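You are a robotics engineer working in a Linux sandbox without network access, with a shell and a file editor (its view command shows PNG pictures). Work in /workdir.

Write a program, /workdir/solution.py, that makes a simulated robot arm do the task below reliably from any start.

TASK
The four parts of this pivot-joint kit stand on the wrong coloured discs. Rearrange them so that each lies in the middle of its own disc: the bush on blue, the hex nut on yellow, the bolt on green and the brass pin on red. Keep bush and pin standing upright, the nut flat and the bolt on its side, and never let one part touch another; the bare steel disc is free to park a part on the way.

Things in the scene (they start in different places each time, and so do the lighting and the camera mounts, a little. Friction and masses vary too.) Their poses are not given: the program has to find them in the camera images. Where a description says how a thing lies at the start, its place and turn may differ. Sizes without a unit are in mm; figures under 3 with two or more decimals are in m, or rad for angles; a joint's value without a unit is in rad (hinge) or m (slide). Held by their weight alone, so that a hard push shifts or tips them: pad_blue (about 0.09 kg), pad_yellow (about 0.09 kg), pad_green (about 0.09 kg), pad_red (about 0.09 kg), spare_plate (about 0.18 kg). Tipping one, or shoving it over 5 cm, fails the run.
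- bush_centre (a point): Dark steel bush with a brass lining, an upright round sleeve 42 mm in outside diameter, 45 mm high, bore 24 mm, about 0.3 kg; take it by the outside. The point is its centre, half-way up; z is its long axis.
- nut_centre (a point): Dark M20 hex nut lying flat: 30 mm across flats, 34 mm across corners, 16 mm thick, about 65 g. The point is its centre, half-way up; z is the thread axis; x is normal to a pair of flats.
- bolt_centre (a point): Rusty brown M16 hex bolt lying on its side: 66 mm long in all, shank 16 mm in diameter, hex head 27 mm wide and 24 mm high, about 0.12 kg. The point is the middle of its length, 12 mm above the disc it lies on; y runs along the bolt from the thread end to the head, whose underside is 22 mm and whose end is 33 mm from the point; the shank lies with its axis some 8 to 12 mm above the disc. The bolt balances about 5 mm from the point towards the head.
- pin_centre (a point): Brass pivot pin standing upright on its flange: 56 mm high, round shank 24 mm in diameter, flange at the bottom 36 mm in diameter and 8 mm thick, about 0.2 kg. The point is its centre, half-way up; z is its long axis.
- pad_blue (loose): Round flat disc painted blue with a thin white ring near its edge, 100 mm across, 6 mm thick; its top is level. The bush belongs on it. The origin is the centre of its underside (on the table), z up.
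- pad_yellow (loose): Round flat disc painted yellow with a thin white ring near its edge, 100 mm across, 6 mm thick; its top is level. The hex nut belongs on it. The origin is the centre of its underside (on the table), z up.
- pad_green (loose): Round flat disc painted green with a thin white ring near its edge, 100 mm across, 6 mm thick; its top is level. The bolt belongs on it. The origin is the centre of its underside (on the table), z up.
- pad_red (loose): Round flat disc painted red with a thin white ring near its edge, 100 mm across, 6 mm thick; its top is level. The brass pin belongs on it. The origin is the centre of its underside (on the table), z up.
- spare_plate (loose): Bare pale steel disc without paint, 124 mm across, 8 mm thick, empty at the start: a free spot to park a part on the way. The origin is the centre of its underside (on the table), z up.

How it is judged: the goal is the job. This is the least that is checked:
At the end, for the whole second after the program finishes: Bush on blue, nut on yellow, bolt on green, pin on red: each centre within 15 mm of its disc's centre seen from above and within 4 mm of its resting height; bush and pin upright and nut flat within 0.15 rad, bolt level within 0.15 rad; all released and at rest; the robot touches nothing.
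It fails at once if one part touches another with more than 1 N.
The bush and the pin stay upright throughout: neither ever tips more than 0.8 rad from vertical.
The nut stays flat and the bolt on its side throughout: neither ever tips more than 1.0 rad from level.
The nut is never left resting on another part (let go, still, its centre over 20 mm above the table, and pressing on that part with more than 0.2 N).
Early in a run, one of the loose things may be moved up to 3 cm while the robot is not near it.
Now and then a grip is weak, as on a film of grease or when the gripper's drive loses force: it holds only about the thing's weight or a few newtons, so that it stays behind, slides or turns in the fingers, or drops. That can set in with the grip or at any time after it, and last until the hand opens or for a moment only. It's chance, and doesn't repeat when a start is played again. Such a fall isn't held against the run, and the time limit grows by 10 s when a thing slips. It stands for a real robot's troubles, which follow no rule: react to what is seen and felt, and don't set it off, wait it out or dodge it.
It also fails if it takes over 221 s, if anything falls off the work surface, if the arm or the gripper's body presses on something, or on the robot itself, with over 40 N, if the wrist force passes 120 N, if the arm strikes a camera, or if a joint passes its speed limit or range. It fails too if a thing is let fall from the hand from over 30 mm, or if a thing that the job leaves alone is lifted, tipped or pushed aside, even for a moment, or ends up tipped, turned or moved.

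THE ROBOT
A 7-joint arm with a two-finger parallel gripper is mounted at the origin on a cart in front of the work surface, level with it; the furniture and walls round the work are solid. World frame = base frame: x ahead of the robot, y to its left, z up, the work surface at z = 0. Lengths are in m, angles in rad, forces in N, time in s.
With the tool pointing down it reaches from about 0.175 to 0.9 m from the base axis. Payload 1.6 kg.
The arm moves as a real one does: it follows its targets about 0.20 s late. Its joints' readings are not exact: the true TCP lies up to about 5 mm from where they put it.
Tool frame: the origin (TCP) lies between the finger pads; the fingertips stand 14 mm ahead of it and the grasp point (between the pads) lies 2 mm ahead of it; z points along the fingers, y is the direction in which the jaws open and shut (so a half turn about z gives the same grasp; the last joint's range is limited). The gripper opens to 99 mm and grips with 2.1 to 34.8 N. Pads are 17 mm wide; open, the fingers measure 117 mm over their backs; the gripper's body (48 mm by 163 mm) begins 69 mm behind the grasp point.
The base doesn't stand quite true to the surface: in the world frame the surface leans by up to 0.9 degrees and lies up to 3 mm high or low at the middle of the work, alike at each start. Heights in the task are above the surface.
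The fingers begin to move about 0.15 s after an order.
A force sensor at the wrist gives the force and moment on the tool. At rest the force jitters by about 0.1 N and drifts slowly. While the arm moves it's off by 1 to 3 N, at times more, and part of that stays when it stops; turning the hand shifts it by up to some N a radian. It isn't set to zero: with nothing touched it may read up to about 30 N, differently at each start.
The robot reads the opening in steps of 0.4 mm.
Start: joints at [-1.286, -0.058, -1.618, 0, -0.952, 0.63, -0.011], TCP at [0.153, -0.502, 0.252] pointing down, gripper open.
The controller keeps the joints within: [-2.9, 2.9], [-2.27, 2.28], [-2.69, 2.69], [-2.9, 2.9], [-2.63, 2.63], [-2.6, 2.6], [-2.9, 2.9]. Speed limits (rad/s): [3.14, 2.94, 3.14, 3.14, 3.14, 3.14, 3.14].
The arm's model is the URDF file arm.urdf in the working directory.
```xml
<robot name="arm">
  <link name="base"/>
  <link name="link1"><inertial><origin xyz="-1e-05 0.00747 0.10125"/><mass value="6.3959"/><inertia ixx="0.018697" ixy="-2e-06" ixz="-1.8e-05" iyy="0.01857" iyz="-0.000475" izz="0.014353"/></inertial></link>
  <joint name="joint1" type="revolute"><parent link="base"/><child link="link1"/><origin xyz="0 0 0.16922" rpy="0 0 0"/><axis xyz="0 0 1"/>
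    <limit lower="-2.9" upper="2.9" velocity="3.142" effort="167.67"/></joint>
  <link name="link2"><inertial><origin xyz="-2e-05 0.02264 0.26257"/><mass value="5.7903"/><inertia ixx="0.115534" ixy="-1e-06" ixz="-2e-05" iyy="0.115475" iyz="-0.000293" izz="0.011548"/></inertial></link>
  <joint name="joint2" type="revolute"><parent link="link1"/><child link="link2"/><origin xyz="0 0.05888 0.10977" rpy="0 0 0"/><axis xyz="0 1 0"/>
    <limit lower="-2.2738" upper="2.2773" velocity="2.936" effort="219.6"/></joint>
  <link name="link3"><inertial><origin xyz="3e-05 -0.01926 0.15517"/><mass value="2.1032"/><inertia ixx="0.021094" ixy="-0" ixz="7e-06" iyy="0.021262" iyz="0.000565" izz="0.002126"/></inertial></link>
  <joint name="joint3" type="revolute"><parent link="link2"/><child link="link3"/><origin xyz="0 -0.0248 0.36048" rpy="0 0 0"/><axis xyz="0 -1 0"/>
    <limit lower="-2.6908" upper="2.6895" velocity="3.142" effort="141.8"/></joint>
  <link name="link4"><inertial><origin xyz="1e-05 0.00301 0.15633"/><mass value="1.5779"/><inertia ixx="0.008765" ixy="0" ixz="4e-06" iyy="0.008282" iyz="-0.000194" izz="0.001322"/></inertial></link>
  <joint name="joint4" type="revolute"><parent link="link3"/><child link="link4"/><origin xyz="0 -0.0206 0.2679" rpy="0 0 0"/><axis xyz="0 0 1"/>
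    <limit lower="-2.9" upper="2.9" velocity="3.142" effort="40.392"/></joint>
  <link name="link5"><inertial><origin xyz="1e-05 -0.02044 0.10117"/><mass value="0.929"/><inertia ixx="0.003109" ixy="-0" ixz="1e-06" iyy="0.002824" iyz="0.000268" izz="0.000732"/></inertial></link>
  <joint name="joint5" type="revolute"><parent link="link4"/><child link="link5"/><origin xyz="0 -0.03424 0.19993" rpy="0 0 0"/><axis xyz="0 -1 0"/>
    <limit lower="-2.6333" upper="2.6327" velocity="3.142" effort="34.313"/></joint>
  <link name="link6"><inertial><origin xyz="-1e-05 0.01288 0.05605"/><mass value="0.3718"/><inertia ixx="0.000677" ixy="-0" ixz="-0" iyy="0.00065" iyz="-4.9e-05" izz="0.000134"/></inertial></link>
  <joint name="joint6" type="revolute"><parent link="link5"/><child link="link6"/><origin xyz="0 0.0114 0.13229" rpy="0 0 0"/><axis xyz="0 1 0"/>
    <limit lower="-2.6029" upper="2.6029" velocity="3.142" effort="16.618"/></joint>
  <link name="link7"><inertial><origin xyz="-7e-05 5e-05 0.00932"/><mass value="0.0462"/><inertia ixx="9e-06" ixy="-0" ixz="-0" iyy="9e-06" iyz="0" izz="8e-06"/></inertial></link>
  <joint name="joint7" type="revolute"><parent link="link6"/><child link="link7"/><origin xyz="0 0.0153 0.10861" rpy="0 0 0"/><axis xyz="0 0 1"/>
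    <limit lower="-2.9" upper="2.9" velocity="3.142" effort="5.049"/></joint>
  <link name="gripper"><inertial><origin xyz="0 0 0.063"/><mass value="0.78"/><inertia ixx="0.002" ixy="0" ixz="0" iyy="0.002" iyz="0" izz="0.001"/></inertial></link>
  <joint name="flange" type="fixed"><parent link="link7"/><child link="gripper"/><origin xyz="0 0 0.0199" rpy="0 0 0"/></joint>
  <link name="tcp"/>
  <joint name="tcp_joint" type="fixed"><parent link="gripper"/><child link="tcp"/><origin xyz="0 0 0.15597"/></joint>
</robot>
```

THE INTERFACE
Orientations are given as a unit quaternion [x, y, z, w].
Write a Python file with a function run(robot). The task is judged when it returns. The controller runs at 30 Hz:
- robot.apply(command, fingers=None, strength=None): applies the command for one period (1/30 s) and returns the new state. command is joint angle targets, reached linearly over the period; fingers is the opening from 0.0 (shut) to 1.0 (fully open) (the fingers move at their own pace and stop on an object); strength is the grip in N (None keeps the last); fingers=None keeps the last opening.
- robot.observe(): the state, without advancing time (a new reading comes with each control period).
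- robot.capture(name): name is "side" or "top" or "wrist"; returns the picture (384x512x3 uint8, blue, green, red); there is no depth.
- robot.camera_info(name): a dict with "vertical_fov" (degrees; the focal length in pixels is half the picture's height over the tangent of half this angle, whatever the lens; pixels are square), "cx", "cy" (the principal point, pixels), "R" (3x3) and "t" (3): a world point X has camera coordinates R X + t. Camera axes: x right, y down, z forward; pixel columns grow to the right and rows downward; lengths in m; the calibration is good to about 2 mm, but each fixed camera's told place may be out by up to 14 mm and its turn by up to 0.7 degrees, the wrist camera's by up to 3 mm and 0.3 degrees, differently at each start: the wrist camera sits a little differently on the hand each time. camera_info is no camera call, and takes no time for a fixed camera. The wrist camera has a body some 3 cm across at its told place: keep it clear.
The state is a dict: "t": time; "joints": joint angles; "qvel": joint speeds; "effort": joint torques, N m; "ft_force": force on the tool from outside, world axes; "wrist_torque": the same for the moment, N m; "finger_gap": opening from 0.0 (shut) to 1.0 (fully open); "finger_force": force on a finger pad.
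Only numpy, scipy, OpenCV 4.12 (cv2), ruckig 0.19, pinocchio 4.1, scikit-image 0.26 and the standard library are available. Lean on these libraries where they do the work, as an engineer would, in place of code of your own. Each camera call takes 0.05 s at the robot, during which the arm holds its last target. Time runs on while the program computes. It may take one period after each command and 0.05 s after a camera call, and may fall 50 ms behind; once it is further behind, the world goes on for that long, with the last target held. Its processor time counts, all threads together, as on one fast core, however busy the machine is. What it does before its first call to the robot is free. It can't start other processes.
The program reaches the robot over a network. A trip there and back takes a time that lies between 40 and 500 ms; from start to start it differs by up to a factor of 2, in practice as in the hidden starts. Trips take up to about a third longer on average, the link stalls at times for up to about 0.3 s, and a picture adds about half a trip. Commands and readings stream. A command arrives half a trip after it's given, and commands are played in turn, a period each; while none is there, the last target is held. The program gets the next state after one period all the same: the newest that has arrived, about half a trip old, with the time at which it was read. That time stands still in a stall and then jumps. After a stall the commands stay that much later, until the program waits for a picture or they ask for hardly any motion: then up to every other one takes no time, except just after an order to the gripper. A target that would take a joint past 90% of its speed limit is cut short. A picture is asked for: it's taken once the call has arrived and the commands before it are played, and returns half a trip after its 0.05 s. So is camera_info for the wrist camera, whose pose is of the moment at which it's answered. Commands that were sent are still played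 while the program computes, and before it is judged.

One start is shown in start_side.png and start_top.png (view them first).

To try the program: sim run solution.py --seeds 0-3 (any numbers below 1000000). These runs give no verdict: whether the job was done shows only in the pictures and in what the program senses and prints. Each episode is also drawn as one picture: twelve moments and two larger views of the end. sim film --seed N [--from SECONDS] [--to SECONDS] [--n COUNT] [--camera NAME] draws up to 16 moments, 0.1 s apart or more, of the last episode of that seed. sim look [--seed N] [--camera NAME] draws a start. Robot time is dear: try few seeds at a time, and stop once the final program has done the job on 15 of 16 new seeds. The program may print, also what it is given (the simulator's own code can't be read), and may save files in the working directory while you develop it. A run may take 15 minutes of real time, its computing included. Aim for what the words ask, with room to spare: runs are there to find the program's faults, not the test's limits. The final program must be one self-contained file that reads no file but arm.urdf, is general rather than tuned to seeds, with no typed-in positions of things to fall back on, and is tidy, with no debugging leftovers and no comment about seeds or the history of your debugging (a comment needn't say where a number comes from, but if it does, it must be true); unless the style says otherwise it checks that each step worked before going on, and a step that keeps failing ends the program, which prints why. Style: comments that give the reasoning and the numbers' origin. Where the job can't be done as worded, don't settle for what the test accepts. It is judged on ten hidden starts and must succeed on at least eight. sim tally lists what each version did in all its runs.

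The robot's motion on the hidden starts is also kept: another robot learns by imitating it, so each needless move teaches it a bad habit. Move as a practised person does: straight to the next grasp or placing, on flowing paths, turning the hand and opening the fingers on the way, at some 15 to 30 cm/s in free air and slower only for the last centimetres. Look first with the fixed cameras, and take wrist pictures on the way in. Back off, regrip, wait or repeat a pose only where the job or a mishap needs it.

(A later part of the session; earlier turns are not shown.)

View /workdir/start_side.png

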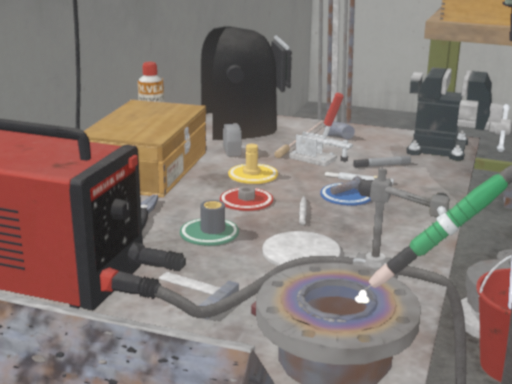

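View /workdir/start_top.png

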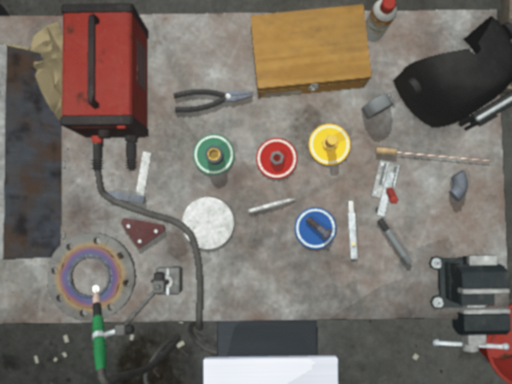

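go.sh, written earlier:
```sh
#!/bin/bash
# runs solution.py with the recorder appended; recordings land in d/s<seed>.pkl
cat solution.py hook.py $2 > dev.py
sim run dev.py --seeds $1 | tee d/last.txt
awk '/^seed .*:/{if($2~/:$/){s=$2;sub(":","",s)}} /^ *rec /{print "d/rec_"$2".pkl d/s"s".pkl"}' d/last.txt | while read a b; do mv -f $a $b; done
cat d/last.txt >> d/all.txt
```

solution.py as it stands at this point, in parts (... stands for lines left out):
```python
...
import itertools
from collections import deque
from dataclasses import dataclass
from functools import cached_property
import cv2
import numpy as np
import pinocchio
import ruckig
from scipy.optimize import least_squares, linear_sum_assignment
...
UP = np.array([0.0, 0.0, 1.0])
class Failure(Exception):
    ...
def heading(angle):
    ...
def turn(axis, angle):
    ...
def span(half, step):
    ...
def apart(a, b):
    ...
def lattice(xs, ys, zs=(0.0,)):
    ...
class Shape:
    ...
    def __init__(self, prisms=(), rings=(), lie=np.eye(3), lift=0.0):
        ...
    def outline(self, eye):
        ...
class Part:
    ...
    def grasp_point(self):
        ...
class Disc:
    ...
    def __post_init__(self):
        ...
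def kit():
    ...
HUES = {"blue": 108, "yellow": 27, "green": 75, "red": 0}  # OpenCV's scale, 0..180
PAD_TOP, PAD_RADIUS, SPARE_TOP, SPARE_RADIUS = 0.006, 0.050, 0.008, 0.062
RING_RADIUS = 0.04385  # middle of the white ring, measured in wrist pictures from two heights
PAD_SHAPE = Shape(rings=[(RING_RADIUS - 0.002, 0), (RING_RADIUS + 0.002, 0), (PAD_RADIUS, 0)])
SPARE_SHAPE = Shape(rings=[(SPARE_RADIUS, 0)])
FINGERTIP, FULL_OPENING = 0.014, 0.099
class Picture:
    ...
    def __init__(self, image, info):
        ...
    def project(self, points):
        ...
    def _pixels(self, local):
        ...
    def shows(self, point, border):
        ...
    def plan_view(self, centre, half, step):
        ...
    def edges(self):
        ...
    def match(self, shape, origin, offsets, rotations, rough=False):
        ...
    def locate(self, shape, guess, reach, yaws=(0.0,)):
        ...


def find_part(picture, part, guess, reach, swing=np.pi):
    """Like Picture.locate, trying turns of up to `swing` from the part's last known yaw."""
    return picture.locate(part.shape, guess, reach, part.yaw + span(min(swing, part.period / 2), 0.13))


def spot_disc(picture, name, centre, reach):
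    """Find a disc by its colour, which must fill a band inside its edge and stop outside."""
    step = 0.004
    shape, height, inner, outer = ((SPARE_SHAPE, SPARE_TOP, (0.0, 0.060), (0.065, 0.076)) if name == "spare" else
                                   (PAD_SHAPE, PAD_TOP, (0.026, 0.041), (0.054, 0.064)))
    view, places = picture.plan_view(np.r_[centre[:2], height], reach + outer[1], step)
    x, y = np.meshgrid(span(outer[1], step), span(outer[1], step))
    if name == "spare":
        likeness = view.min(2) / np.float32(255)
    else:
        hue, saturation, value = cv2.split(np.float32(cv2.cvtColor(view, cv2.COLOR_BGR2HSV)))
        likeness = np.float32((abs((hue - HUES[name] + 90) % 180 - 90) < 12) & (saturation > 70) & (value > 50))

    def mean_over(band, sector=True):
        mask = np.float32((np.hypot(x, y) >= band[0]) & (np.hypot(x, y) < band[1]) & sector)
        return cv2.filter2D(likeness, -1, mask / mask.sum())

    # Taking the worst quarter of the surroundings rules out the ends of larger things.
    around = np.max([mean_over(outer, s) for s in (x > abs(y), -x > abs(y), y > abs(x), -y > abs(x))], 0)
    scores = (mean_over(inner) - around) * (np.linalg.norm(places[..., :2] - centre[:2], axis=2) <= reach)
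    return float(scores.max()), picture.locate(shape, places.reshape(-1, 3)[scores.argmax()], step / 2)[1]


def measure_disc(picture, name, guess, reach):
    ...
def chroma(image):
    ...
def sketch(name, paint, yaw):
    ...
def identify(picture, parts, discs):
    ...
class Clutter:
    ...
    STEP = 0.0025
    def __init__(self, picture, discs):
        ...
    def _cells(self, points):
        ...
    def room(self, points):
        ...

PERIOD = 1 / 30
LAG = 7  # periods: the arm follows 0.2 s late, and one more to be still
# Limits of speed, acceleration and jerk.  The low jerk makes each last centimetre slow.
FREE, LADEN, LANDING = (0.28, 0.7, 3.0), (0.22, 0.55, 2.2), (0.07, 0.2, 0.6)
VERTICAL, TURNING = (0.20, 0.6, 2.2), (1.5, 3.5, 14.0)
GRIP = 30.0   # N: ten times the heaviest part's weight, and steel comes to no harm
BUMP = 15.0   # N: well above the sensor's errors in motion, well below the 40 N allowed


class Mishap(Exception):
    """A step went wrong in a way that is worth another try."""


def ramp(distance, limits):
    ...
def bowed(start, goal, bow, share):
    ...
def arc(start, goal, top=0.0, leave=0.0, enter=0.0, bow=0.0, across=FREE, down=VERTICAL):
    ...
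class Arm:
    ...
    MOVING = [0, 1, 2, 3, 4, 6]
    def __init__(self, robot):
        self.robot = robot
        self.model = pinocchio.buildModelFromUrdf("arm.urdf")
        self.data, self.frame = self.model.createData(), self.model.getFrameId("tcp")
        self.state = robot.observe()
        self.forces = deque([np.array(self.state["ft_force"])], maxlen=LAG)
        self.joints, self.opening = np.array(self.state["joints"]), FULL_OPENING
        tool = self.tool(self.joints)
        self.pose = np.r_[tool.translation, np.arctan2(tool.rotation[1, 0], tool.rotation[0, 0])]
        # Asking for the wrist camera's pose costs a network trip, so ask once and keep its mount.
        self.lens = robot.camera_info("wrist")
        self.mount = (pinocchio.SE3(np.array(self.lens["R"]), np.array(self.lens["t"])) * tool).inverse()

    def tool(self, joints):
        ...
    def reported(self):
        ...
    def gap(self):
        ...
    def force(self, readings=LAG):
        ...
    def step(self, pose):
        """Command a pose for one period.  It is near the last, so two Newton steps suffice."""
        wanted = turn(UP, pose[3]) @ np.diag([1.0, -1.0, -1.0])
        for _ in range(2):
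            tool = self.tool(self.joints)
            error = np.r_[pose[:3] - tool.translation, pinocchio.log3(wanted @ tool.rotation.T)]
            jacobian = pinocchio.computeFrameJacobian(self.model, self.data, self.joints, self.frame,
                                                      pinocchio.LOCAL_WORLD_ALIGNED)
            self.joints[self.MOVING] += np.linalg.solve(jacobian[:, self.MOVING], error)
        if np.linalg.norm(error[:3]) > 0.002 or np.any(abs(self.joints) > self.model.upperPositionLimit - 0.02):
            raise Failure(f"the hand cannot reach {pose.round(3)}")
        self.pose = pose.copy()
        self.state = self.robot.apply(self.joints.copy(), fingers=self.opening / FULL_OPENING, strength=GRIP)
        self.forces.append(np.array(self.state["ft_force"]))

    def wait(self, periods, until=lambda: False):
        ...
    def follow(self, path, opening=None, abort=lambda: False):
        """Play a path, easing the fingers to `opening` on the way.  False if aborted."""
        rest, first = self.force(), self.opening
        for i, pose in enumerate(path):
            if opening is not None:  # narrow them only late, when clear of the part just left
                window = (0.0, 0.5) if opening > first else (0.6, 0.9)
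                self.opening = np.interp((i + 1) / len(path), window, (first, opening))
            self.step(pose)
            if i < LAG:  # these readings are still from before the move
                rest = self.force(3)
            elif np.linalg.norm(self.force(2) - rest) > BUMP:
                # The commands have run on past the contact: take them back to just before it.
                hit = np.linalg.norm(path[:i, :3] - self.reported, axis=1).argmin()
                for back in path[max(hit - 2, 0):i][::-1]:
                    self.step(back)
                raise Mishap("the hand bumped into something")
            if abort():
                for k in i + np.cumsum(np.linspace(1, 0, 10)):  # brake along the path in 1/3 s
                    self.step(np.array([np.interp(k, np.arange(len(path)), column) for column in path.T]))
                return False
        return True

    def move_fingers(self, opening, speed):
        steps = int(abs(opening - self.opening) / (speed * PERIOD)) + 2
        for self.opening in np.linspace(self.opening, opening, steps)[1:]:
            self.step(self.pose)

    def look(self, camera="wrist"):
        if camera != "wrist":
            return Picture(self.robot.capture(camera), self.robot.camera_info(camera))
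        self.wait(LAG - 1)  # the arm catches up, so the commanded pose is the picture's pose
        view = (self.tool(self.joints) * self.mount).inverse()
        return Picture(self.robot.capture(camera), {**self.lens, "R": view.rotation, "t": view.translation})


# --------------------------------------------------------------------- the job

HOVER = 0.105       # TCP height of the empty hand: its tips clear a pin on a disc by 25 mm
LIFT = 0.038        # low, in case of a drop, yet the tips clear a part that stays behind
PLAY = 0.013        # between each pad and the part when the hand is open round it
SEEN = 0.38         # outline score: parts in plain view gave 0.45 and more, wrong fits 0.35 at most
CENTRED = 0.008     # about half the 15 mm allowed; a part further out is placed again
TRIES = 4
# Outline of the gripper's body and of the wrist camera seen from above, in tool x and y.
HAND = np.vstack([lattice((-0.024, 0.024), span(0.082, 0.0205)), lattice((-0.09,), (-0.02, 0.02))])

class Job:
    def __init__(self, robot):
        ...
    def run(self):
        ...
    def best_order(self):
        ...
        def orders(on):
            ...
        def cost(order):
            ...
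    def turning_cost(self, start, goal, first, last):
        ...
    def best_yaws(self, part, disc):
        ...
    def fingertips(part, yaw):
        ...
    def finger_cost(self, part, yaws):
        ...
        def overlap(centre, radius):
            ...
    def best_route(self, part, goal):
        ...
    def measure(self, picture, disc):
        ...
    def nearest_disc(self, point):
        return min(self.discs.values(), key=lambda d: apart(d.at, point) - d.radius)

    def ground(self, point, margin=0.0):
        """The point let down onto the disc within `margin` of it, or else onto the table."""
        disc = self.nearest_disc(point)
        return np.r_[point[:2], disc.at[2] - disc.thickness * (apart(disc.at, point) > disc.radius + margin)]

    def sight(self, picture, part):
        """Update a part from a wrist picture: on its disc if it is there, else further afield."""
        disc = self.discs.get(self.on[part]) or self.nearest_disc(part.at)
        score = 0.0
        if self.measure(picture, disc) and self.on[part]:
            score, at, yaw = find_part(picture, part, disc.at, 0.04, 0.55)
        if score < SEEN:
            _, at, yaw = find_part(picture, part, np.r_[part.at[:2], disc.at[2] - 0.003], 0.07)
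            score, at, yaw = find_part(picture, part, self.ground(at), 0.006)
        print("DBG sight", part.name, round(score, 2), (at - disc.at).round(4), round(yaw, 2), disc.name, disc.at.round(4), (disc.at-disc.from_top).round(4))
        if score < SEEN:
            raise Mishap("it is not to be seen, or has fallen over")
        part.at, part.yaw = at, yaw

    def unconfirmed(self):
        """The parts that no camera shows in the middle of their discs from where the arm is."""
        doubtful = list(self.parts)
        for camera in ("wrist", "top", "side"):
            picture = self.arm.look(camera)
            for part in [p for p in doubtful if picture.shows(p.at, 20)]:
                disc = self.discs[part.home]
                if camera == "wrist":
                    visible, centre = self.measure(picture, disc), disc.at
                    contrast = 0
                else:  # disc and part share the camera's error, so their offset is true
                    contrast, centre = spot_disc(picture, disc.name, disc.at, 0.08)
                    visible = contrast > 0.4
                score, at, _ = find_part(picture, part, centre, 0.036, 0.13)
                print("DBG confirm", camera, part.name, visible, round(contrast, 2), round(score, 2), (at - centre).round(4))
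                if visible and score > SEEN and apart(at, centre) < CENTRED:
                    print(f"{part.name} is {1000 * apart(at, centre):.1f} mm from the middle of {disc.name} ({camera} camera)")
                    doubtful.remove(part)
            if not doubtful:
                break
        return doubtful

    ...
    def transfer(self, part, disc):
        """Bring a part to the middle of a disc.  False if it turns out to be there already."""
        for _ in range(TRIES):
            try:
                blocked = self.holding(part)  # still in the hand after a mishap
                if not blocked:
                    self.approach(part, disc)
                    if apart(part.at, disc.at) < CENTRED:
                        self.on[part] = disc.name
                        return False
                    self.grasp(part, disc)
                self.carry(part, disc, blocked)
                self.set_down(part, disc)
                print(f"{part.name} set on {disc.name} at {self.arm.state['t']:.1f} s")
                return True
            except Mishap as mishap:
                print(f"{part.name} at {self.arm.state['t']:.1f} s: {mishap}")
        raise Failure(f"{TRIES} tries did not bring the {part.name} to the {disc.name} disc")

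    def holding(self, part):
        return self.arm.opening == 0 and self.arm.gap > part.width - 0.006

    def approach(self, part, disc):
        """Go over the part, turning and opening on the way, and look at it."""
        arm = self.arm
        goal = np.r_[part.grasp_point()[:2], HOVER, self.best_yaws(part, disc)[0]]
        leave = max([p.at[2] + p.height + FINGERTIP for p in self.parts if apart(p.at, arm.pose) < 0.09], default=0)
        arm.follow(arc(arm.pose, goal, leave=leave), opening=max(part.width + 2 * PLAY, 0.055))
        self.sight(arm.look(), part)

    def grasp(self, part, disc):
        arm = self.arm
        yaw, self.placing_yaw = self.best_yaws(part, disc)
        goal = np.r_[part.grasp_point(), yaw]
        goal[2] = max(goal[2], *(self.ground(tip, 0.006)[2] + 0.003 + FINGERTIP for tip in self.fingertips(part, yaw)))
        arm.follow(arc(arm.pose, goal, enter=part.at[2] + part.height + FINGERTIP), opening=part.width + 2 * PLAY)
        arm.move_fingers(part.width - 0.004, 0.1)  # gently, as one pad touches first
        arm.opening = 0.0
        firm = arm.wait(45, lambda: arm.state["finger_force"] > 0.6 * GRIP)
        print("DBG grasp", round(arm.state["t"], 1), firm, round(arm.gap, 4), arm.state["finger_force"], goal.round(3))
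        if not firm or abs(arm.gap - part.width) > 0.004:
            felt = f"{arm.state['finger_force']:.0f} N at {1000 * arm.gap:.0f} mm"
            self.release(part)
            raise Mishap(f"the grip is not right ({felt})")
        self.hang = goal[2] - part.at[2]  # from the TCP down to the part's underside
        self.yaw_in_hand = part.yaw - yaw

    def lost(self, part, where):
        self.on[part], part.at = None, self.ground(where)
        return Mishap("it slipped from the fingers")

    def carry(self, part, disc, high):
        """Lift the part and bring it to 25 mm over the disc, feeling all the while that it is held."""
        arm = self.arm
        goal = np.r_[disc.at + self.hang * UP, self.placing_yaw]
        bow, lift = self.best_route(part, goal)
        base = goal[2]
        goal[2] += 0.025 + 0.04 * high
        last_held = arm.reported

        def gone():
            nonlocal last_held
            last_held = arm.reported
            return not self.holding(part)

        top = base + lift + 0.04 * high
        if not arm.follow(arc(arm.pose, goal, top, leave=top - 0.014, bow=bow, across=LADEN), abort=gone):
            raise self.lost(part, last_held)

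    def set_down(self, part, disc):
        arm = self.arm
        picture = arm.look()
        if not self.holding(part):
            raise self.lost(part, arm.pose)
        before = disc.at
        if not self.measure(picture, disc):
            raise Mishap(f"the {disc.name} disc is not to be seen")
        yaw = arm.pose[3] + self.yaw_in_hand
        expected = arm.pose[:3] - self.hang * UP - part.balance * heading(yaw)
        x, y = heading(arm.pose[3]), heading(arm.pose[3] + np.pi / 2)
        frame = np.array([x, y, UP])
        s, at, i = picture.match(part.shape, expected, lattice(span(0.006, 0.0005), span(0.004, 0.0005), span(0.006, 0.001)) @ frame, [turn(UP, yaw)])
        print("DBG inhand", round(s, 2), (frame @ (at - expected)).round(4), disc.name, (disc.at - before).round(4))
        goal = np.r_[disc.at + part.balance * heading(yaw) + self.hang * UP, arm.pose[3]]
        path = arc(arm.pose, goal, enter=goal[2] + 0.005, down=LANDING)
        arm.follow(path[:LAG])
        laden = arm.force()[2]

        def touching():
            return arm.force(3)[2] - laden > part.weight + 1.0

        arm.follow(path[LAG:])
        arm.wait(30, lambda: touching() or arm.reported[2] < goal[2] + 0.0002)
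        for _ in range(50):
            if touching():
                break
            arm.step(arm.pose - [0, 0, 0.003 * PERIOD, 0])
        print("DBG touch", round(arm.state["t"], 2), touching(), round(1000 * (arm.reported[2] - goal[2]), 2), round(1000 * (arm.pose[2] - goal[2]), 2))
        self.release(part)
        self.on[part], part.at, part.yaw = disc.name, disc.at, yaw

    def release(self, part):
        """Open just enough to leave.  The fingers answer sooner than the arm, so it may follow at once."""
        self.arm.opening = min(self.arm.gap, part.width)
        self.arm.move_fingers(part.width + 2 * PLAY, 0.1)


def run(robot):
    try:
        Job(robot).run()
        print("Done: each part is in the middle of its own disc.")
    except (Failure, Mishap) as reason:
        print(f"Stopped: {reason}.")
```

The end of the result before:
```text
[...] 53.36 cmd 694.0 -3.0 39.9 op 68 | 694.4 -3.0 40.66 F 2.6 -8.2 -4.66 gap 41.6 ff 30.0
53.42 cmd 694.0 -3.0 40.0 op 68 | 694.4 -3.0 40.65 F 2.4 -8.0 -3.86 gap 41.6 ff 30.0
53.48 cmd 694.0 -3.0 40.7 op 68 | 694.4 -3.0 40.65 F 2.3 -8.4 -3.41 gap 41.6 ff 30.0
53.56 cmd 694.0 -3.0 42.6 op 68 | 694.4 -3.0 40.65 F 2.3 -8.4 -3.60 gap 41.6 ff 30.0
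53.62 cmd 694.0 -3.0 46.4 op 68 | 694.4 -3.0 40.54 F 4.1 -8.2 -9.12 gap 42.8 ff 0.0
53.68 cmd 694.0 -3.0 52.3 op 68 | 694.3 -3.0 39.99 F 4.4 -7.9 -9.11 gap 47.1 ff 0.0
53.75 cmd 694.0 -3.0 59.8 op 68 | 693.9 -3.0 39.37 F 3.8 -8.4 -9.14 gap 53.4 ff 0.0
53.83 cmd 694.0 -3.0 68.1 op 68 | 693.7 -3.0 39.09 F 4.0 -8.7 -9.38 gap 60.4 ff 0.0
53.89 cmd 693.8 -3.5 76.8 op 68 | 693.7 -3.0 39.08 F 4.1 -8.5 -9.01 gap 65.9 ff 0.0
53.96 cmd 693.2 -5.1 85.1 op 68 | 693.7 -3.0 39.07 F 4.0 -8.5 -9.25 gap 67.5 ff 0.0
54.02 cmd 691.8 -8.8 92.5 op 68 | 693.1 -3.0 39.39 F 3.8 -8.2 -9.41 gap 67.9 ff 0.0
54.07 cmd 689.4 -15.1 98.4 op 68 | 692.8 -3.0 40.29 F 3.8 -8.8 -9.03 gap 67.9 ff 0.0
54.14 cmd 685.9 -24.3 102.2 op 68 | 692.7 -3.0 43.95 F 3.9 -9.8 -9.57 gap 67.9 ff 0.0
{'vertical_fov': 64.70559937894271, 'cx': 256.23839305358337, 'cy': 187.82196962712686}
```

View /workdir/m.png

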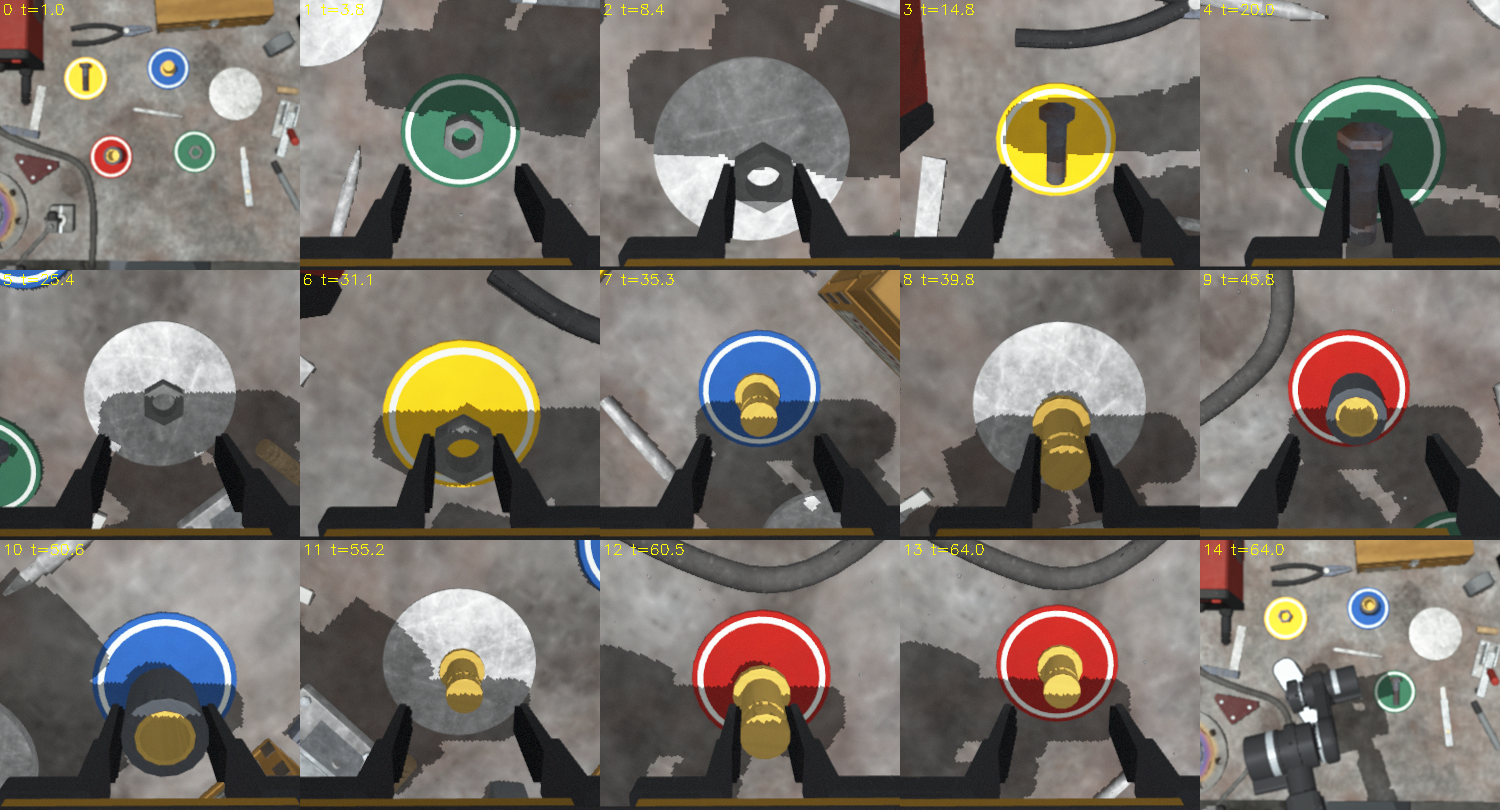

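```bash
cd /workdir; cat > ed.py <<'E'
class Ed:
    def __enter__(s): s.s=open('solution.py').read(); return s
    def __exit__(s,t,*a):
        if t is None: open('solution.py','w').write(s.s)
    def rep(s,a,b):
        assert s.s.count(a)==1,(s.s.count(a),a)
        s.s=s.s.replace(a,b)
    def between(s,a,b,new):
        assert s.s.count(a)==1,a
        i=s.s.index(a); j=s.s.index(b,i+1); s.s=s.s[:i]+new+s.s[j:]
E
python - <<'E'
from ed import Ed
with Ed() as e:
    e.rep('''        self.state = self.robot.apply(self.joints.copy(), fingers=self.opening / FULL_OPENING, strength=GRIP)
''','''        order = {} if self.opening == self.ordered else {"fingers": self.opening / FULL_OPENING, "strength": GRIP}
        self.ordered = self.opening
        self.state = self.robot.apply(self.joints.copy(), **order)
''')
    e.rep('''        self.joints, self.opening = np.array(self.state["joints"]), FULL_OPENING
''','''        self.joints = np.array(self.state["joints"])
        self.opening = self.ordered = FULL_OPENING
''')
    e.rep("rest, first = self.force(), self.opening","first = self.opening")
    e.between('''            if i < LAG:  # these''','''                # The commands have run''','''            # The sensor's zero wanders as the hand turns, so look for a sudden change;
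            # a downward one is only a load being taken up or a pressure let off.
            jump = self.force(2) - self.forces[0]
            if i and np.linalg.norm(np.maximum(jump, (-np.inf, -np.inf, 0))) > BUMP:
''')
    e.rep("BUMP = 15.0 ","BUMP = 18.0 ")
    e.between('''        self.wait(LAG - 1)''','''

# ----''','''        # The picture is taken a network trip after the latest reading, which is time enough
        # for the last 4 mm.  The reading that follows it tells where the arm came to rest.
        self.wait(60, lambda: np.linalg.norm(self.reported - self.pose[:3]) < 0.004
                  and abs(self.state["joints"][6] - self.joints[6]) < 0.02)
        image = self.robot.capture(camera)
        self.state = self.robot.observe()
        stale = np.linalg.norm(self.reported - self.pose[:3]) > 0.0015  # the link has stalled
        view = (self.tool(self.joints if stale else self.state["joints"]) * self.mount).inverse()
        return Picture(image, {**self.lens, "R": view.rotation, "t": view.translation})
''')
    e.rep('''def spot_disc(''','''def find_in_hand(picture, part, grip, hang, hand_yaw, yaw):
    """Pose of a held part: (score, middle of its underside, rotation).

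    The pads leave it free to slide down and to swing about the line through them,
    which passes through `grip`, nominally `hang` above its underside.
    """
    hand = turn(UP, hand_yaw).T

    def best(swings, shift, offsets, rough):
        fits = []
        for swing in swings:
            rotation = turn(hand[1], swing) @ turn(UP, yaw)
            origin = grip - rotation @ (part.balance, 0, hang)
            score, at, _ = picture.match(part.shape, origin + shift, offsets @ hand, [rotation], rough)
            fits.append((score, at, rotation, swing, at - origin))
        return max(fits, key=lambda fit: fit[0])

    wide = lattice(span(0.008, 0.001), span(0.004, 0.001), np.arange(-0.026, 0.005, 0.002))
    *_, swing, shift = best(span(0.6, 0.15), np.zeros(3), wide, True)
    fine = lattice(span(0.002, 0.0005), span(0.001, 0.0005), span(0.003, 0.001))
    return best(swing + span(0.1, 0.05), shift, fine, False)[:3]


def spot_disc(''')
    e.between('''    def sight(self''','''    def unconfirmed''','''    def sight(self, picture, part, reach):
        """Update a part from a wrist picture: on its disc if it is there, else within `reach`."""
        disc = self.discs.get(self.on[part]) or self.nearest_disc(part.at)
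        score = 0.0
        if self.measure(picture, disc) and self.on[part]:
            score, at, yaw = find_part(picture, part, disc.at, 0.04, 0.55)
        for other in self.discs.values():  # a second disc tells a shifted one from a camera error
            if not other.measured and picture.shows(other.at, 40):
                self.measure(picture, other)
        if score < SEEN:
            _, at, _ = find_part(picture, part, np.r_[part.at[:2], disc.at[2] - 0.003], reach)
            score, at, yaw = find_part(picture, part, self.ground(at), 0.006)
        print("DBG sight", part.name, round(score, 2), (at - disc.at).round(4), round(yaw, 2), disc.name, disc.at.round(4), (disc.at-disc.from_top).round(4))
        if score >= SEEN:
            part.at, part.yaw = at, yaw
        return score >= SEEN

''')
    e.between('''    def approach(self''','''    def lost(self''','''    def approach(self, part, disc):
        """Go over the part, turning and opening on the way, and look; from higher up if need be."""
        arm = self.arm
        for height, reach in ((HOVER, 0.07), (HOVER + 0.09, 0.14)):
            goal = np.r_[part.grasp_point()[:2], height, self.best_yaws(part, disc)[0]]
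            leave = max([p.at[2] + p.height + FINGERTIP for p in self.parts if apart(p.at, arm.pose) < 0.09], default=0)
            # Fingers less than 55 mm apart would hide some of the disc.
            arm.follow(arc(arm.pose, goal, leave=leave), opening=max(part.width + 2 * PLAY, 0.055))
            if self.sight(arm.look(), part, reach):
                return
        raise Failure(f"the {part.name} is not to be seen, or has fallen over")

    def grasp(self, part, disc):
        arm = self.arm
        yaw, self.placing_yaw = self.best_yaws(part, disc)
        goal = np.r_[part.grasp_point(), yaw]
        goal[2] = max(goal[2], *(self.ground(tip, 0.006)[2] + 0.003 + FINGERTIP for tip in self.fingertips(part, yaw)))
        # Be over the part before the tips pass its top, or any part's top if it is far off.
        enter = part.at[2] + part.height + FINGERTIP + 0.005 if apart(arm.pose, goal) < 0.04 else HOVER - 0.015
        arm.follow(arc(arm.pose, goal, enter=enter), opening=part.width + 2 * PLAY)
        felt = self.squeeze(part)
        if felt < GRIP / 2 and abs(arm.gap - part.width) < 0.004:
            print(f"{part.name}: the grip feels weak ({felt:.0f} N), gripping afresh")
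            self.release(part)
            arm.wait(45, lambda: arm.gap > part.width + PLAY)
            felt = self.squeeze(part)
        print("DBG grasp", round(arm.state["t"], 1), round(arm.gap, 4), round(felt, 1), goal.round(3))
        if felt < GRIP / 2 or abs(arm.gap - part.width) > 0.004:
            report = f"the grip is not right ({felt:.0f} N at {1000 * arm.gap:.0f} mm)"
            self.release(part)
            raise Mishap(report)
        self.hang = goal[2] - part.at[2]  # from the TCP down to the part's underside
        self.yaw_in_hand = part.yaw - yaw

    def squeeze(self, part):
        """Shut the fingers; returns the force on the pads once the readings show them stopped."""
        arm = self.arm
        arm.move_fingers(part.width - 0.004, 0.1)  # gently, as one pad touches first
        arm.opening = 0.0
        arm.wait(45, lambda: arm.gap < part.width + 0.001 or arm.state["finger_force"] > GRIP / 2)
        touched = arm.state["t"]  # the force builds up within a few readings
        arm.wait(20, lambda: arm.state["finger_force"] > GRIP / 2 or arm.state["t"] > touched + 0.15)
        return arm.state["finger_force"]

''')
    e.between('''    def carry(self''','''    def release(self''','''    def carry(self, part, disc, high):
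        """Bring the part over the disc, feeling all the while that it is still held."""
        arm = self.arm
        goal = np.r_[disc.at + self.hang * UP, self.placing_yaw]
        goal[2] += 0.04 * high  # after a bump or a poor view
        bow, lift = self.best_route(part, goal)
        top = goal[2] + lift
        goal[2] += POISE
        last_held = arm.reported

        def gone():
            if self.holding(part):
                last_held[:] = arm.reported
            return not self.holding(part)

        if not arm.follow(arc(arm.pose, goal, top, leave=top - 0.014, bow=bow, across=LADEN), abort=gone):
            raise self.lost(part, last_held)
        picture = None if arm.wait(60, lambda: gone() or arm.arriving()) and gone() else arm.look()
        if gone():
            raise self.lost(part, last_held)
        return picture

    def set_down(self, part, disc, picture):
        """Aim the part as it is seen in the hand at the disc, so that the camera's errors cancel."""
        arm = self.arm
        before = disc.at
        if not self.measure(picture, disc):
            raise Mishap(f"the {disc.name} disc is not to be seen")
        yaw = arm.pose[3] + self.yaw_in_hand
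        as_gripped = arm.pose[:3] - self.hang * UP - part.balance * heading(yaw)
        score, at, rotation = find_in_hand(picture, part, arm.pose[:3], self.hang, arm.pose[3], yaw)
        sag = as_gripped[2] - at[2] - (part.shape.points @ rotation[2]).min()
        print("DBG inhand", round(score, 2), ((at - as_gripped) @ turn(UP, arm.pose[3])).round(4), "tilt", np.arccos(min(1, rotation[2, 2])).round(2), "sag", sag.round(4), disc.name, (disc.at - before).round(4))
        if score < SEEN:  # its pose is unknown: feel the way down from well above
            at, slack = as_gripped, 0.02
        elif sag > 0.005:  # more than the picture's error in range: it has slid or swung
            print(f"{part.name}: hangs {1000 * sag:.0f} mm lower than it was gripped")
            slack = sag + 0.002
        else:  # the arm yields 1 mm to about 4 N, so aiming that much too low makes a soft, sure touch
            slack = -0.001
        drop = min(0.0, disc.at[2] - as_gripped[2] + slack)
        goal = arm.pose + np.r_[(disc.at - at)[:2], drop, 0]
        self.land(part, goal)
        print("DBG touch", round(arm.state["t"], 2), round(1000 * (arm.reported[2] - goal[2]), 2))
        self.release(part)
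        self.on[part], part.at, part.yaw = disc.name, disc.at, yaw

    def land(self, part, goal):
        """Lower the part to `goal`, and slowly further if need be, until the disc is felt."""
        arm = self.arm
        path = arc(arm.pose, goal, enter=goal[2] + 0.005, down=LANDING)
        for pose in path[:LAG]:  # these readings are still of the arm at rest
            arm.step(pose)
        laden = arm.force()[2]

        def ended():  # slow motion disturbs the sensor by less than 1 N
            return arm.force(2)[2] - laden > part.weight / 2 + 1.2 or not self.holding(part)

        for pose in path[LAG:]:
            if arm.force(2)[2] - laden < BUMP / 2:
                arm.step(pose)
        arm.wait(30, lambda: ended() or arm.reported[2] < goal[2] + 0.0006)
        arm.wait(3, ended)
        floor = self.ground(goal)[2] + self.hang - 0.008
        while not ended():
            if arm.pose[2] < floor:
                raise Mishap("nothing is felt under it")
            arm.step(arm.pose - (0, 0, CREEP * PERIOD, 0))
        if not self.holding(part):
            raise self.lost(part, arm.pose)
        arm.step(np.r_[arm.pose[:2], arm.reported[2], arm.pose[3]])  # let the pressure off

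''')
    e.rep('''                self.carry(part, disc, blocked)
                self.set_down(part, disc)
''','''                self.set_down(part, disc, self.carry(part, disc, blocked))
''')
    e.rep('''        # The picture is taken a network trip after the latest reading, which is time enough
        # for the last 4 mm.  The reading that follows it tells where the arm came to rest.
        self.wait(60, lambda: np.linalg.norm(self.reported - self.pose[:3]) < 0.004
                  and abs(self.state["joints"][6] - self.joints[6]) < 0.02)
        image = self.robot.capture(camera)
        self.state = self.robot.observe()
''','''        self.wait(60, self.arriving)
        image = self.robot.capture(camera)
        self.state = self.robot.observe()  # tells where the arm came to rest
''')
    e.rep('''    def look(self''','''    def arriving(self):
        """Whether a picture asked for now finds the arm at rest.

        It is taken a network trip after the latest reading: time enough for the last 4 mm.
        """
        return (np.linalg.norm(self.reported - self.pose[:3]) < 0.004
                and abs(self.state["joints"][6] - self.joints[6]) < 0.02)

    def look(self''')
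    e.rep('''PLAY = 0.013 ''','''POISE = 0.030       # of the part over its disc for the picture: more than it can slide and stay held
CREEP = 0.005       # m/s: a touch is reported up to 0.7 s late, so this presses 3.5 mm at most
PLAY = 0.013 ''')
    e.rep('''        if not arm.follow(arc(arm.pose, goal, top, leave=top - 0.014, bow=bow, across=LADEN), abort=gone):
            raise self.lost(part, last_held)
        picture = None if arm.wait(60, lambda: gone() or arm.arriving()) and gone() else arm.look()
''','''        arm.follow(arc(arm.pose, goal, top, leave=top - 0.014, bow=bow, across=LADEN), abort=gone)
        arm.wait(60, lambda: gone() or arm.arriving())
        picture = None if gone() else arm.look()
''')
E
./go.sh 1-4
```

```text
seed 1: ran (58.18 s, 0.92 s of it while the program computed)
  peaks (forces smoothed over 0.04 s; joint_speed as a share of its limit): {'wrist_N': 16.76, 'joint_speed': 0.26}
  printed:
    rec bee8b5
    DBG sight nut 0.6 [ 0.     -0.0024  0.    ] 0.15 red [0.4319 0.1078 0.0025] [ 0.0108 -0.0095 -0.0035]
    DBG grasp 6.9 0.0294 30.0 [0.432 0.105 0.021 2.244]
    DBG inhand 0.4 [ 0.0129 -0.001  -0.0087] tilt 0.5 sag 0.0162 spare [ 0.0001 -0.002   0.0015]
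    nut: hangs 16 mm lower than it was gripped
    DBG touch 15.59 -17.98
    nut set on spare at 15.9 s
    DBG sight pin 0.7 [0.0008 0.0036 0.    ] 0.0 blue [ 0.4664 -0.0302  0.0037] [ 0.0069 -0.0124 -0.0023]
    DBG grasp 20.2 0.0236 30.3 [ 0.467 -0.027  0.048  2.244]
    DBG inhand 0.66 [ 0.     -0.0015 -0.001 ] tilt 0.0 sag 0.001 red [0.0006 0.0002 0.0008]
    DBG touch 24.41 1.76
    pin set on red at 24.7 s
    DBG sight bush 0.66 [-0.0016  0.0044  0.    ] 0.0 green [ 0.6182 -0.12    0.0033] [ 0.0147 -0.0154 -0.0027]
    DBG grasp 29.6 0.0416 30.0 [ 0.617 -0.116  0.038  2.244]
    DBG inhand 0.67 [ 0.0005 -0.0015 -0.    ] tilt 0.0 sag 0.0 blue [0.     0.0002 0.0001]
    DBG touch 34.45 0.44
    bush set on blue at 34.7 s
    DBG sight bolt 0.57 [0.0036 0.0028 0.    ] 6.08 yellow [0.6386 0.1897 0.0038] [ 0.0063 -0.0137 -0.0022]
    DBG grasp 39.6 0.0149 30.0 [0.647 0.192 0.022 2.94 ]
    DBG inhand 0.51 [ 0.0025 -0.0015 -0.003 ] tilt 0.0 sag 0.003 green [-0.0015 -0.0005  0.0003]
    DBG touch 45.08 0.95
    bolt set on green at 45.4 s
    DBG sight nut 0.48 [ 0.01 -0.01  0.  ] 0.15 spare [0.6293 0.0437 0.0062] [ 0.0086 -0.0117 -0.0018]
    DBG grasp 49.8 0.0294 30.0 [0.639 0.034 0.025 3.292]
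    DBG inhand 0.52 [ 0.001  -0.0015 -0.002 ] tilt 0.0 sag 0.002 yellow [-0.0004 -0.0006  0.0012]
    DBG touch 53.96 4.41
    nut set on yellow at 54.2 s
    DBG confirm wrist nut True 0 0.58 [0.0032 0.0012 0.    ]
    nut is 3.4 mm from the middle of yellow (wrist camera)
    DBG confirm top bush True 0.86 0.79 [-0.0028  0.0012  0.    ]
    bush is 3.0 mm from the middle of blue (top camera)
    DBG confirm top bolt True 0.67 0.42 [ 0.0028 -0.0024  0.    ]
    bolt is 3.7 mm from the middle of green (top camera)
    DBG confirm top pin True 0.87 0.39 [-0.0024  0.0028  0.    ]
    pin is 3.7 mm from the middle of red (top camera)
    Done: each part is in the middle of its own disc.
seed 2: ran (57.26 s, 0.93 s of it while the program computed)
  peaks (forces smoothed over 0.04 s; joint_speed as a share of its limit): {'wrist_N': 13.87, 'joint_speed': 0.49}
  printed:
    rec 13b57a
    DBG sight nut 0.65 [-0.0016  0.0012  0.    ] -0.07 red [ 0.6525 -0.1351  0.0023] [-0.0107 -0.0001 -0.0037]
    DBG grasp 6.2 0.0294 30.0 [ 0.651 -0.134  0.021  2.024]
    DBG inhand 0.55 [ 0.001  0.001 -0.002] tilt 0.0 sag 0.002 spare [ 0.0003 -0.0006  0.0005]
    DBG touch 11.18 -0.08
    nut set on spare at 11.4 s
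    DBG sight pin 0.7 [ 0.0044 -0.0012  0.    ] 0.0 blue [0.4399 0.1108 0.0025] [-0.0158  0.0022 -0.0035]
    DBG grasp 15.8 0.0236 30.0 [0.444 0.11  0.046 2.024]
    DBG inhand 0.68 [-0.     0.001 -0.   ] tilt 0.0 sag 0.0 red [ 0.0009 -0.0007  0.001 ]
    DBG touch 20.8 1.42
    pin set on red at 21.1 s
    DBG sight bush 0.71 [ 0.     -0.0048  0.    ] 0.0 green [0.6191 0.1742 0.0038] [-0.0129  0.0052 -0.0022]
    DBG grasp 25.8 0.0416 17.9 [0.619 0.169 0.039 2.024]
    DBG inhand 0.66 [ 0.     0.001 -0.002] tilt 0.0 sag 0.002 blue [ 0.0002 -0.0004  0.0008]
    DBG touch 30.02 1.06
    bush set on blue at 30.3 s
    DBG sight bolt 0.52 [-0.0016  0.0004  0.    ] 1.24 yellow [0.6153 0.0409 0.0033] [-0.0084  0.0003 -0.0027]
    DBG grasp 34.6 0.0149 30.0 [0.615 0.046 0.021 1.239]
    DBG inhand 0.41 [ 0.0006  0.001  -0.0067] tilt 0.05 sag 0.0079 green [0.0022 0.0007 0.0005]
    bolt: hangs 8 mm lower than it was gripped
    DBG touch 41.2 -10.02
    bolt set on green at 41.5 s
    DBG sight nut 0.53 [ 0.0016 -0.002   0.    ] -0.07 spare [ 0.4546 -0.1414  0.004 ] [-0.0111 -0.0008 -0.004 ]
    DBG grasp 46.4 0.0294 30.0 [ 0.456 -0.143  0.023  2.024]
    DBG inhand 0.56 [ 0.0015  0.001  -0.002 ] tilt 0.0 sag 0.002 yellow [-0.0018 -0.0006  0.0005]
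    DBG touch 50.88 1.09
    nut set on yellow at 51.2 s
    DBG confirm wrist bush False 0 0.1 [ 0.0108 -0.028   0.    ]
    DBG confirm wrist nut True 0 0.61 [ 0.0008 -0.0004  0.    ]
    nut is 0.9 mm from the middle of yellow (wrist camera)
    DBG confirm wrist bolt True 0 0.14 [ 0.0308 -0.0312  0.    ]
    DBG confirm top bush True 0.6 0.59 [0.002  0.0004 0.    ]
    bush is 2.0 mm from the middle of blue (top camera)
    DBG confirm top bolt True 0.53 0.27 [0.0068 0.014  0.    ]
    DBG confirm top pin True 0.85 0.48 [0.0016 0.0032 0.    ]
    pin is 3.6 mm from the middle of red (top camera)
    DBG confirm side bolt False 0.37 0.34 [ 0.0024 -0.0048  0.    ]
    DBG sight bolt 0.5 [ 0.0012 -0.0004  0.    ] 1.24 green [0.6208 0.1749 0.0037] [-0.0112  0.0059 -0.0023]
    Done: each part is in the middle of its own disc.
seed 3: ran (71.27 s, 0.92 s of it while the program computed)
  peaks (forces smoothed over 0.04 s; joint_speed as a share of its limit): {'wrist_N': 15.02, 'joint_speed': 0.55}
  printed:
    rec e8e2c3
    DBG sight bolt 0.56 [ 0.0008 -0.0044  0.    ] 4.75 blue [0.6496 0.1663 0.0052] [ 0.0028  0.0144 -0.0008]
    DBG grasp 7.8 0.0149 30.0 [0.651 0.157 0.023 1.611]
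    DBG inhand 0.55 [ 0.0015  0.0005 -0.004 ] tilt 0.0 sag 0.004 spare [ 0.0006 -0.0017  0.0011]
    DBG touch 13.15 0.15
    bolt set on spare at 13.4 s
    DBG sight bush 0.57 [-0.0024 -0.002   0.    ] 0.0 green [ 0.6518 -0.153   0.0046] [ 0.0023  0.0143 -0.0014]
    DBG grasp 18.6 0.0416 30.1 [ 0.649 -0.155  0.04   1.611]
    DBG inhand 0.57 [ 0.0005  0.0005 -0.001 ] tilt 0.0 sag 0.001 blue [-0.0003 -0.0001  0.0001]
    DBG touch 23.98 1.54
    bush set on blue at 24.3 s
    DBG sight bolt 0.5 [ 0.0008 -0.0032  0.    ] 4.75 spare [0.5124 0.1154 0.0082] [0.0005 0.0143 0.0002]
    DBG grasp 29.0 0.0149 30.0 [0.513 0.107 0.026 1.611]
    DBG inhand 0.51 [ 0.003   0.0005 -0.005 ] tilt 0.0 sag 0.005 green [-0.     -0.0001  0.0002]
    bolt: hangs 5 mm lower than it was gripped
    DBG touch 35.88 -4.83
    bolt set on green at 36.2 s
    DBG sight nut 0.53 [-0.0004 -0.0028  0.    ] 0.49 red [ 0.6923 -0.0069  0.0053] [ 0.0024  0.014  -0.0007]
    DBG grasp 41.2 0.029 30.0 [ 0.692 -0.01   0.024  0.49 ]
    DBG inhand 0.49 [ 0.0005  0.0005 -0.003 ] tilt 0.0 sag 0.003 spare [-0.0005  0.0006 -0.0005]
    DBG touch 46.48 0.42
    nut set on spare at 46.8 s
    DBG sight pin 0.49 [0.0024 0.0012 0.    ] 0.0 yellow [ 0.4974 -0.1292  0.0041] [ 0.0003  0.0117 -0.0019]
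    DBG grasp 51.6 0.0236 30.3 [ 0.5   -0.128  0.048  0.752]
    DBG inhand 0.5 [ 0.      0.0005 -0.001 ] tilt 0.0 sag 0.001 red [-0.0001 -0.0001 -0.0005]
    DBG touch 56.5 2.09
    pin set on red at 56.8 s
    DBG sight nut 0.52 [-0.0008 -0.0008  0.    ] 0.77 spare [0.512  0.116  0.0081] [0.0001 0.0149 0.0001]
    DBG grasp 61.7 0.029 30.0 [0.511 0.115 0.027 0.772]
    DBG inhand 0.51 [ 0.001   0.0005 -0.004 ] tilt 0.0 sag 0.004 yellow [-0.0002  0.      0.0003]
    DBG touch 66.62 2.56
    nut set on yellow at 66.9 s
    DBG confirm wrist nut True 0 0.54 [ 0.0004 -0.0016  0.    ]
    nut is 1.6 mm from the middle of yellow (wrist camera)
    DBG confirm wrist bolt True 0 0.3 [ 0.0004 -0.0016  0.    ]
    DBG confirm top bush True 0.9 0.62 [ 0.0032 -0.0016  0.    ]
    bush is 3.6 mm from the middle of blue (top camera)
    DBG confirm top bolt True 0.7 0.4 [0.0024 0.0004 0.    ]
    bolt is 2.4 mm from the middle of green (top camera)
    DBG confirm top pin True 0.91 0.45 [ 0.0036 -0.0016  0.    ]
    pin is 3.9 mm from the middle of red (top camera)
    Done: each part is in the middle of its own disc.
seed 4: ran (127.61 s, 1.65 s of it while the program computed)
  peaks (forces smoothed over 0.04 s; joint_speed as a share of its limit): {'wrist_N': 8.87, 'joint_speed': 0.44}
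  printed:
    rec 7dec60
    DBG sight nut 0.6 [ 0.0028 -0.004   0.    ] 0.02 red [ 4.958e-01 -3.640e-02 -4.000e-04] [ 0.0109 -0.0038 -0.0064]
    DBG grasp 6.2 0.0294 30.0 [ 0.499 -0.04   0.018  2.114]
    DBG inhand 0.46 [ 0.0132  0.001  -0.0115] tilt 0.4 sag 0.0176 spare [ 0.0037 -0.0007  0.0017]
    nut: hangs 18 mm lower than it was gripped
    DBG touch 14.98 -20.5
    nut set on spare at 15.2 s
    DBG sight pin 0.65 [-0.002 -0.004  0.   ] 0.0 yellow [0.6447 0.0623 0.0015] [ 0.0111 -0.0004 -0.0045]
    DBG grasp 19.5 0.0236 30.0 [0.643 0.058 0.046 2.114]
    DBG inhand 0.63 [ 0.     0.    -0.001] tilt 0.0 sag 0.001 red [ 0.0001 -0.0007  0.0014]
    DBG touch 23.59 0.91
    pin set on red at 23.9 s
    DBG sight nut 0.55 [ 0.0092 -0.012   0.    ] 0.02 spare [ 0.6589 -0.1547  0.0037] [ 0.0153 -0.003  -0.0043]
    DBG grasp 28.1 0.0294 30.0 [ 0.668 -0.167  0.022  2.114]
    DBG inhand 0.55 [ 0.0015  0.0005 -0.003 ] tilt 0.0 sag 0.003 yellow [ 0.0002 -0.0002  0.0008]
    DBG touch 32.37 1.24
    nut set on yellow at 32.6 s
    DBG sight bolt 0.55 [ 0.0012 -0.0044  0.    ] 3.89 blue [4.467e-01 1.067e-01 1.000e-04] [ 0.0086 -0.0028 -0.0059]
    DBG grasp 37.5 0.0149 30.0 [0.444 0.099 0.018 3.887]
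    DBG inhand 0.42 [0.0109 0.0005 0.0036] tilt 0.65 sag 0.0154 spare [ 0.0004  0.0001 -0.0004]
    bolt: hangs 15 mm lower than it was gripped
    DBG touch 46.31 -17.17
    bolt set on spare at 46.6 s
    DBG sight bush 0.67 [-0.0036  0.0008  0.    ] 0.0 green [0.6667 0.2045 0.002 ] [ 0.0123  0.0038 -0.004 ]
    DBG grasp 51.2 0.0416 17.9 [0.663 0.205 0.037 3.625]
    DBG inhand 0.67 [ 0.0015  0.0005 -0.002 ] tilt 0.0 sag 0.002 blue [ 0.0003 -0.0003  0.0008]
    DBG touch 55.58 1.21
    bush set on blue at 55.9 s
    DBG sight bolt 0.52 [0.0088 0.0068 0.    ] 3.89 spare [ 0.6595 -0.1545  0.0033] [ 0.0158 -0.0027 -0.0047]
    DBG grasp 60.6 0.0149 30.0 [ 0.665 -0.151  0.021  3.887]
    DBG inhand 0.44 [0.0089 0.001  0.0066] tilt 0.65 sag 0.0124 green [ 0.0001 -0.0001 -0.0001]
    bolt: hangs 12 mm lower than it was gripped
    DBG touch 68.91 -13.71
    bolt set on green at 69.2 s
    DBG confirm wrist nut True 0 0.22 [ 0.0296 -0.0096  0.    ]
    DBG confirm wrist bolt True 0 0.53 [0.008  0.0052 0.    ]
    DBG confirm top bush True 0.91 0.62 [0.0008 0.0004 0.    ]
    bush is 0.9 mm from the middle of blue (top camera)
    DBG confirm top nut True 0.91 0.54 [0.0008 0.     0.    ]
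    nut is 0.8 mm from the middle of yellow (top camera)
    DBG confirm top bolt False 0.27 0.37 [-0.0152  0.0272  0.    ]
    DBG confirm top pin True 0.94 0.39 [ 0.0012 -0.0028  0.    ]
    pin is 3.0 mm from the middle of red (top camera)
    DBG confirm side bolt False 0.08 0.19 [-0.0176  0.0104  0.    ]
    DBG sight bolt 0.56 [0.008  0.0052 0.    ] 3.63 green [0.6665 0.204  0.0016] [ 0.0121  0.0033 -0.0044]
    DBG grasp 74.5 0.0149 30.0 [0.67  0.207 0.02  3.625]
    DBG inhand 0.45 [ 0.0174  0.0005 -0.0044] tilt 0.65 sag 0.0234 green [0.0006 0.0001 0.0008]
    bolt: hangs 23 mm lower than it was gripped
    DBG touch 83.76 -25.55
    bolt set on green at 84.0 s
    DBG confirm wrist nut True 0 0.24 [0.0352 0.002  0.    ]
    DBG confirm wrist bolt True 0 0.5 [0.0164 0.0084 0.    ]
    DBG confirm top bush True 0.91 0.61 [0.0008 0.0004 0.    ]
    bush is 0.9 mm from the middle of blue (top camera)
    DBG confirm top nut True 0.92 0.54 [ 0.0004 -0.0004  0.    ]
    nut is 0.6 mm from the middle of yellow (top camera)
    DBG confirm top bolt True 0.41 0.3 [-0.0092  0.0296  0.    ]
    DBG confirm top pin True 0.94 0.4 [ 0.0012 -0.0028  0.    ]
    pin is 3.0 mm from the middle of red (top camera)
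    DBG confirm side bolt False 0.08 0.34 [0.0124 0.016  0.    ]
    DBG sight bolt 0.49 [0.0164 0.0084 0.    ] 3.63 green [0.6664 0.2039 0.0015] [ 0.012   0.0033 -0.0045]
    DBG grasp 89.5 0.0149 30.0 [0.678 0.21  0.019 3.625]
    DBG inhand 0.48 [ 0.0139  0.0005 -0.0004] tilt 0.65 sag 0.0194 green [0.0006 0.0002 0.0008]
    bolt: hangs 19 mm lower than it was gripped
    DBG touch 97.63 -21.65
    bolt set on green at 97.9 s
    DBG confirm wrist nut True 0 0.19 [ 0.0296 -0.0108  0.    ]
    DBG confirm wrist bolt True 0 0.53 [0.0136 0.0068 0.    ]
    DBG confirm top bush True 0.9 0.63 [0.0008 0.0004 0.    ]
    bush is 0.9 mm from the middle of blue (top camera)
    DBG confirm top nut True 0.91 0.54 [0.0008 0.     0.    ]
    nut is 0.8 mm from the middle of yellow (top camera)
    DBG confirm top bolt False 0.31 0.31 [-0.0168  0.0276  0.    ]
    DBG confirm top pin True 0.94 0.39 [ 0.0012 -0.0028  0.    ]
    pin is 3.0 mm from the middle of red (top camera)
    DBG confirm side bolt False 0.07 0.36 [0.0112 0.0152 0.    ]
    DBG sight bolt 0.51 [0.0136 0.0068 0.    ] 3.63 green [0.6664 0.2039 0.0015] [ 0.012   0.0032 -0.0045]
    DBG grasp 103.5 0.0149 30.0 [0.676 0.208 0.02  3.625]
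    DBG inhand 0.44 [0.0099 0.0005 0.0046] tilt 0.65 sag 0.0144 green [0.0007 0.0002 0.0009]
    bolt: hangs 14 mm lower than it was gripped
    DBG touch 110.63 -16.69
    bolt set on green at 110.9 s
    DBG confirm wrist nut True 0 0.22 [ 0.032 -0.008  0.   ]
    DBG confirm wrist bolt True 0 0.52 [0.0096 0.0048 0.    ]
    DBG confirm top bush True 0.91 0.62 [0.0008 0.0004 0.    ]
    bush is 0.9 mm from the middle of blue (top camera)
    DBG confirm top nut True 0.91 0.54 [ 0.0008 -0.0004  0.    ]
    nut is 0.9 mm from the middle of yellow (top camera)
    DBG confirm top bolt False 0.27 0.37 [-0.0188  0.0304  0.    ]
    DBG confirm top pin True 0.94 0.39 [ 0.0012 -0.0028  0.    ]
    pin is 3.0 mm from the middle of red (top camera)
    DBG confirm side bolt False 0.09 0.32 [0.0032 0.02   0.    ]
    DBG sight bolt 0.51 [0.0092 0.0048 0.    ] 3.63 green [0.6665 0.2038 0.0015] [ 0.0121  0.0032 -0.0045]
    DBG grasp 116.4 0.0149 30.0 [0.671 0.206 0.02  3.625]
    DBG inhand 0.45 [ 0.0174  0.0005 -0.0044] tilt 0.65 sag 0.0234 green [0.0006 0.0003 0.0009]
    bolt: hangs 23 mm lower than it was gripped
    DBG touch 125.69 -25.67
    bolt set on green at 126.0 s
    Stopped: the parts do not stay in the middle of their discs.
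seed 1 drawn, picture: /workdir/pics/film_7_1.png
seed 2 drawn, picture: /workdir/pics/film_7_2.png
seed 3 drawn, picture: /workdir/pics/film_7_3.png
seed 4 drawn, picture: /workdir/pics/film_7_4.png
4 run
```

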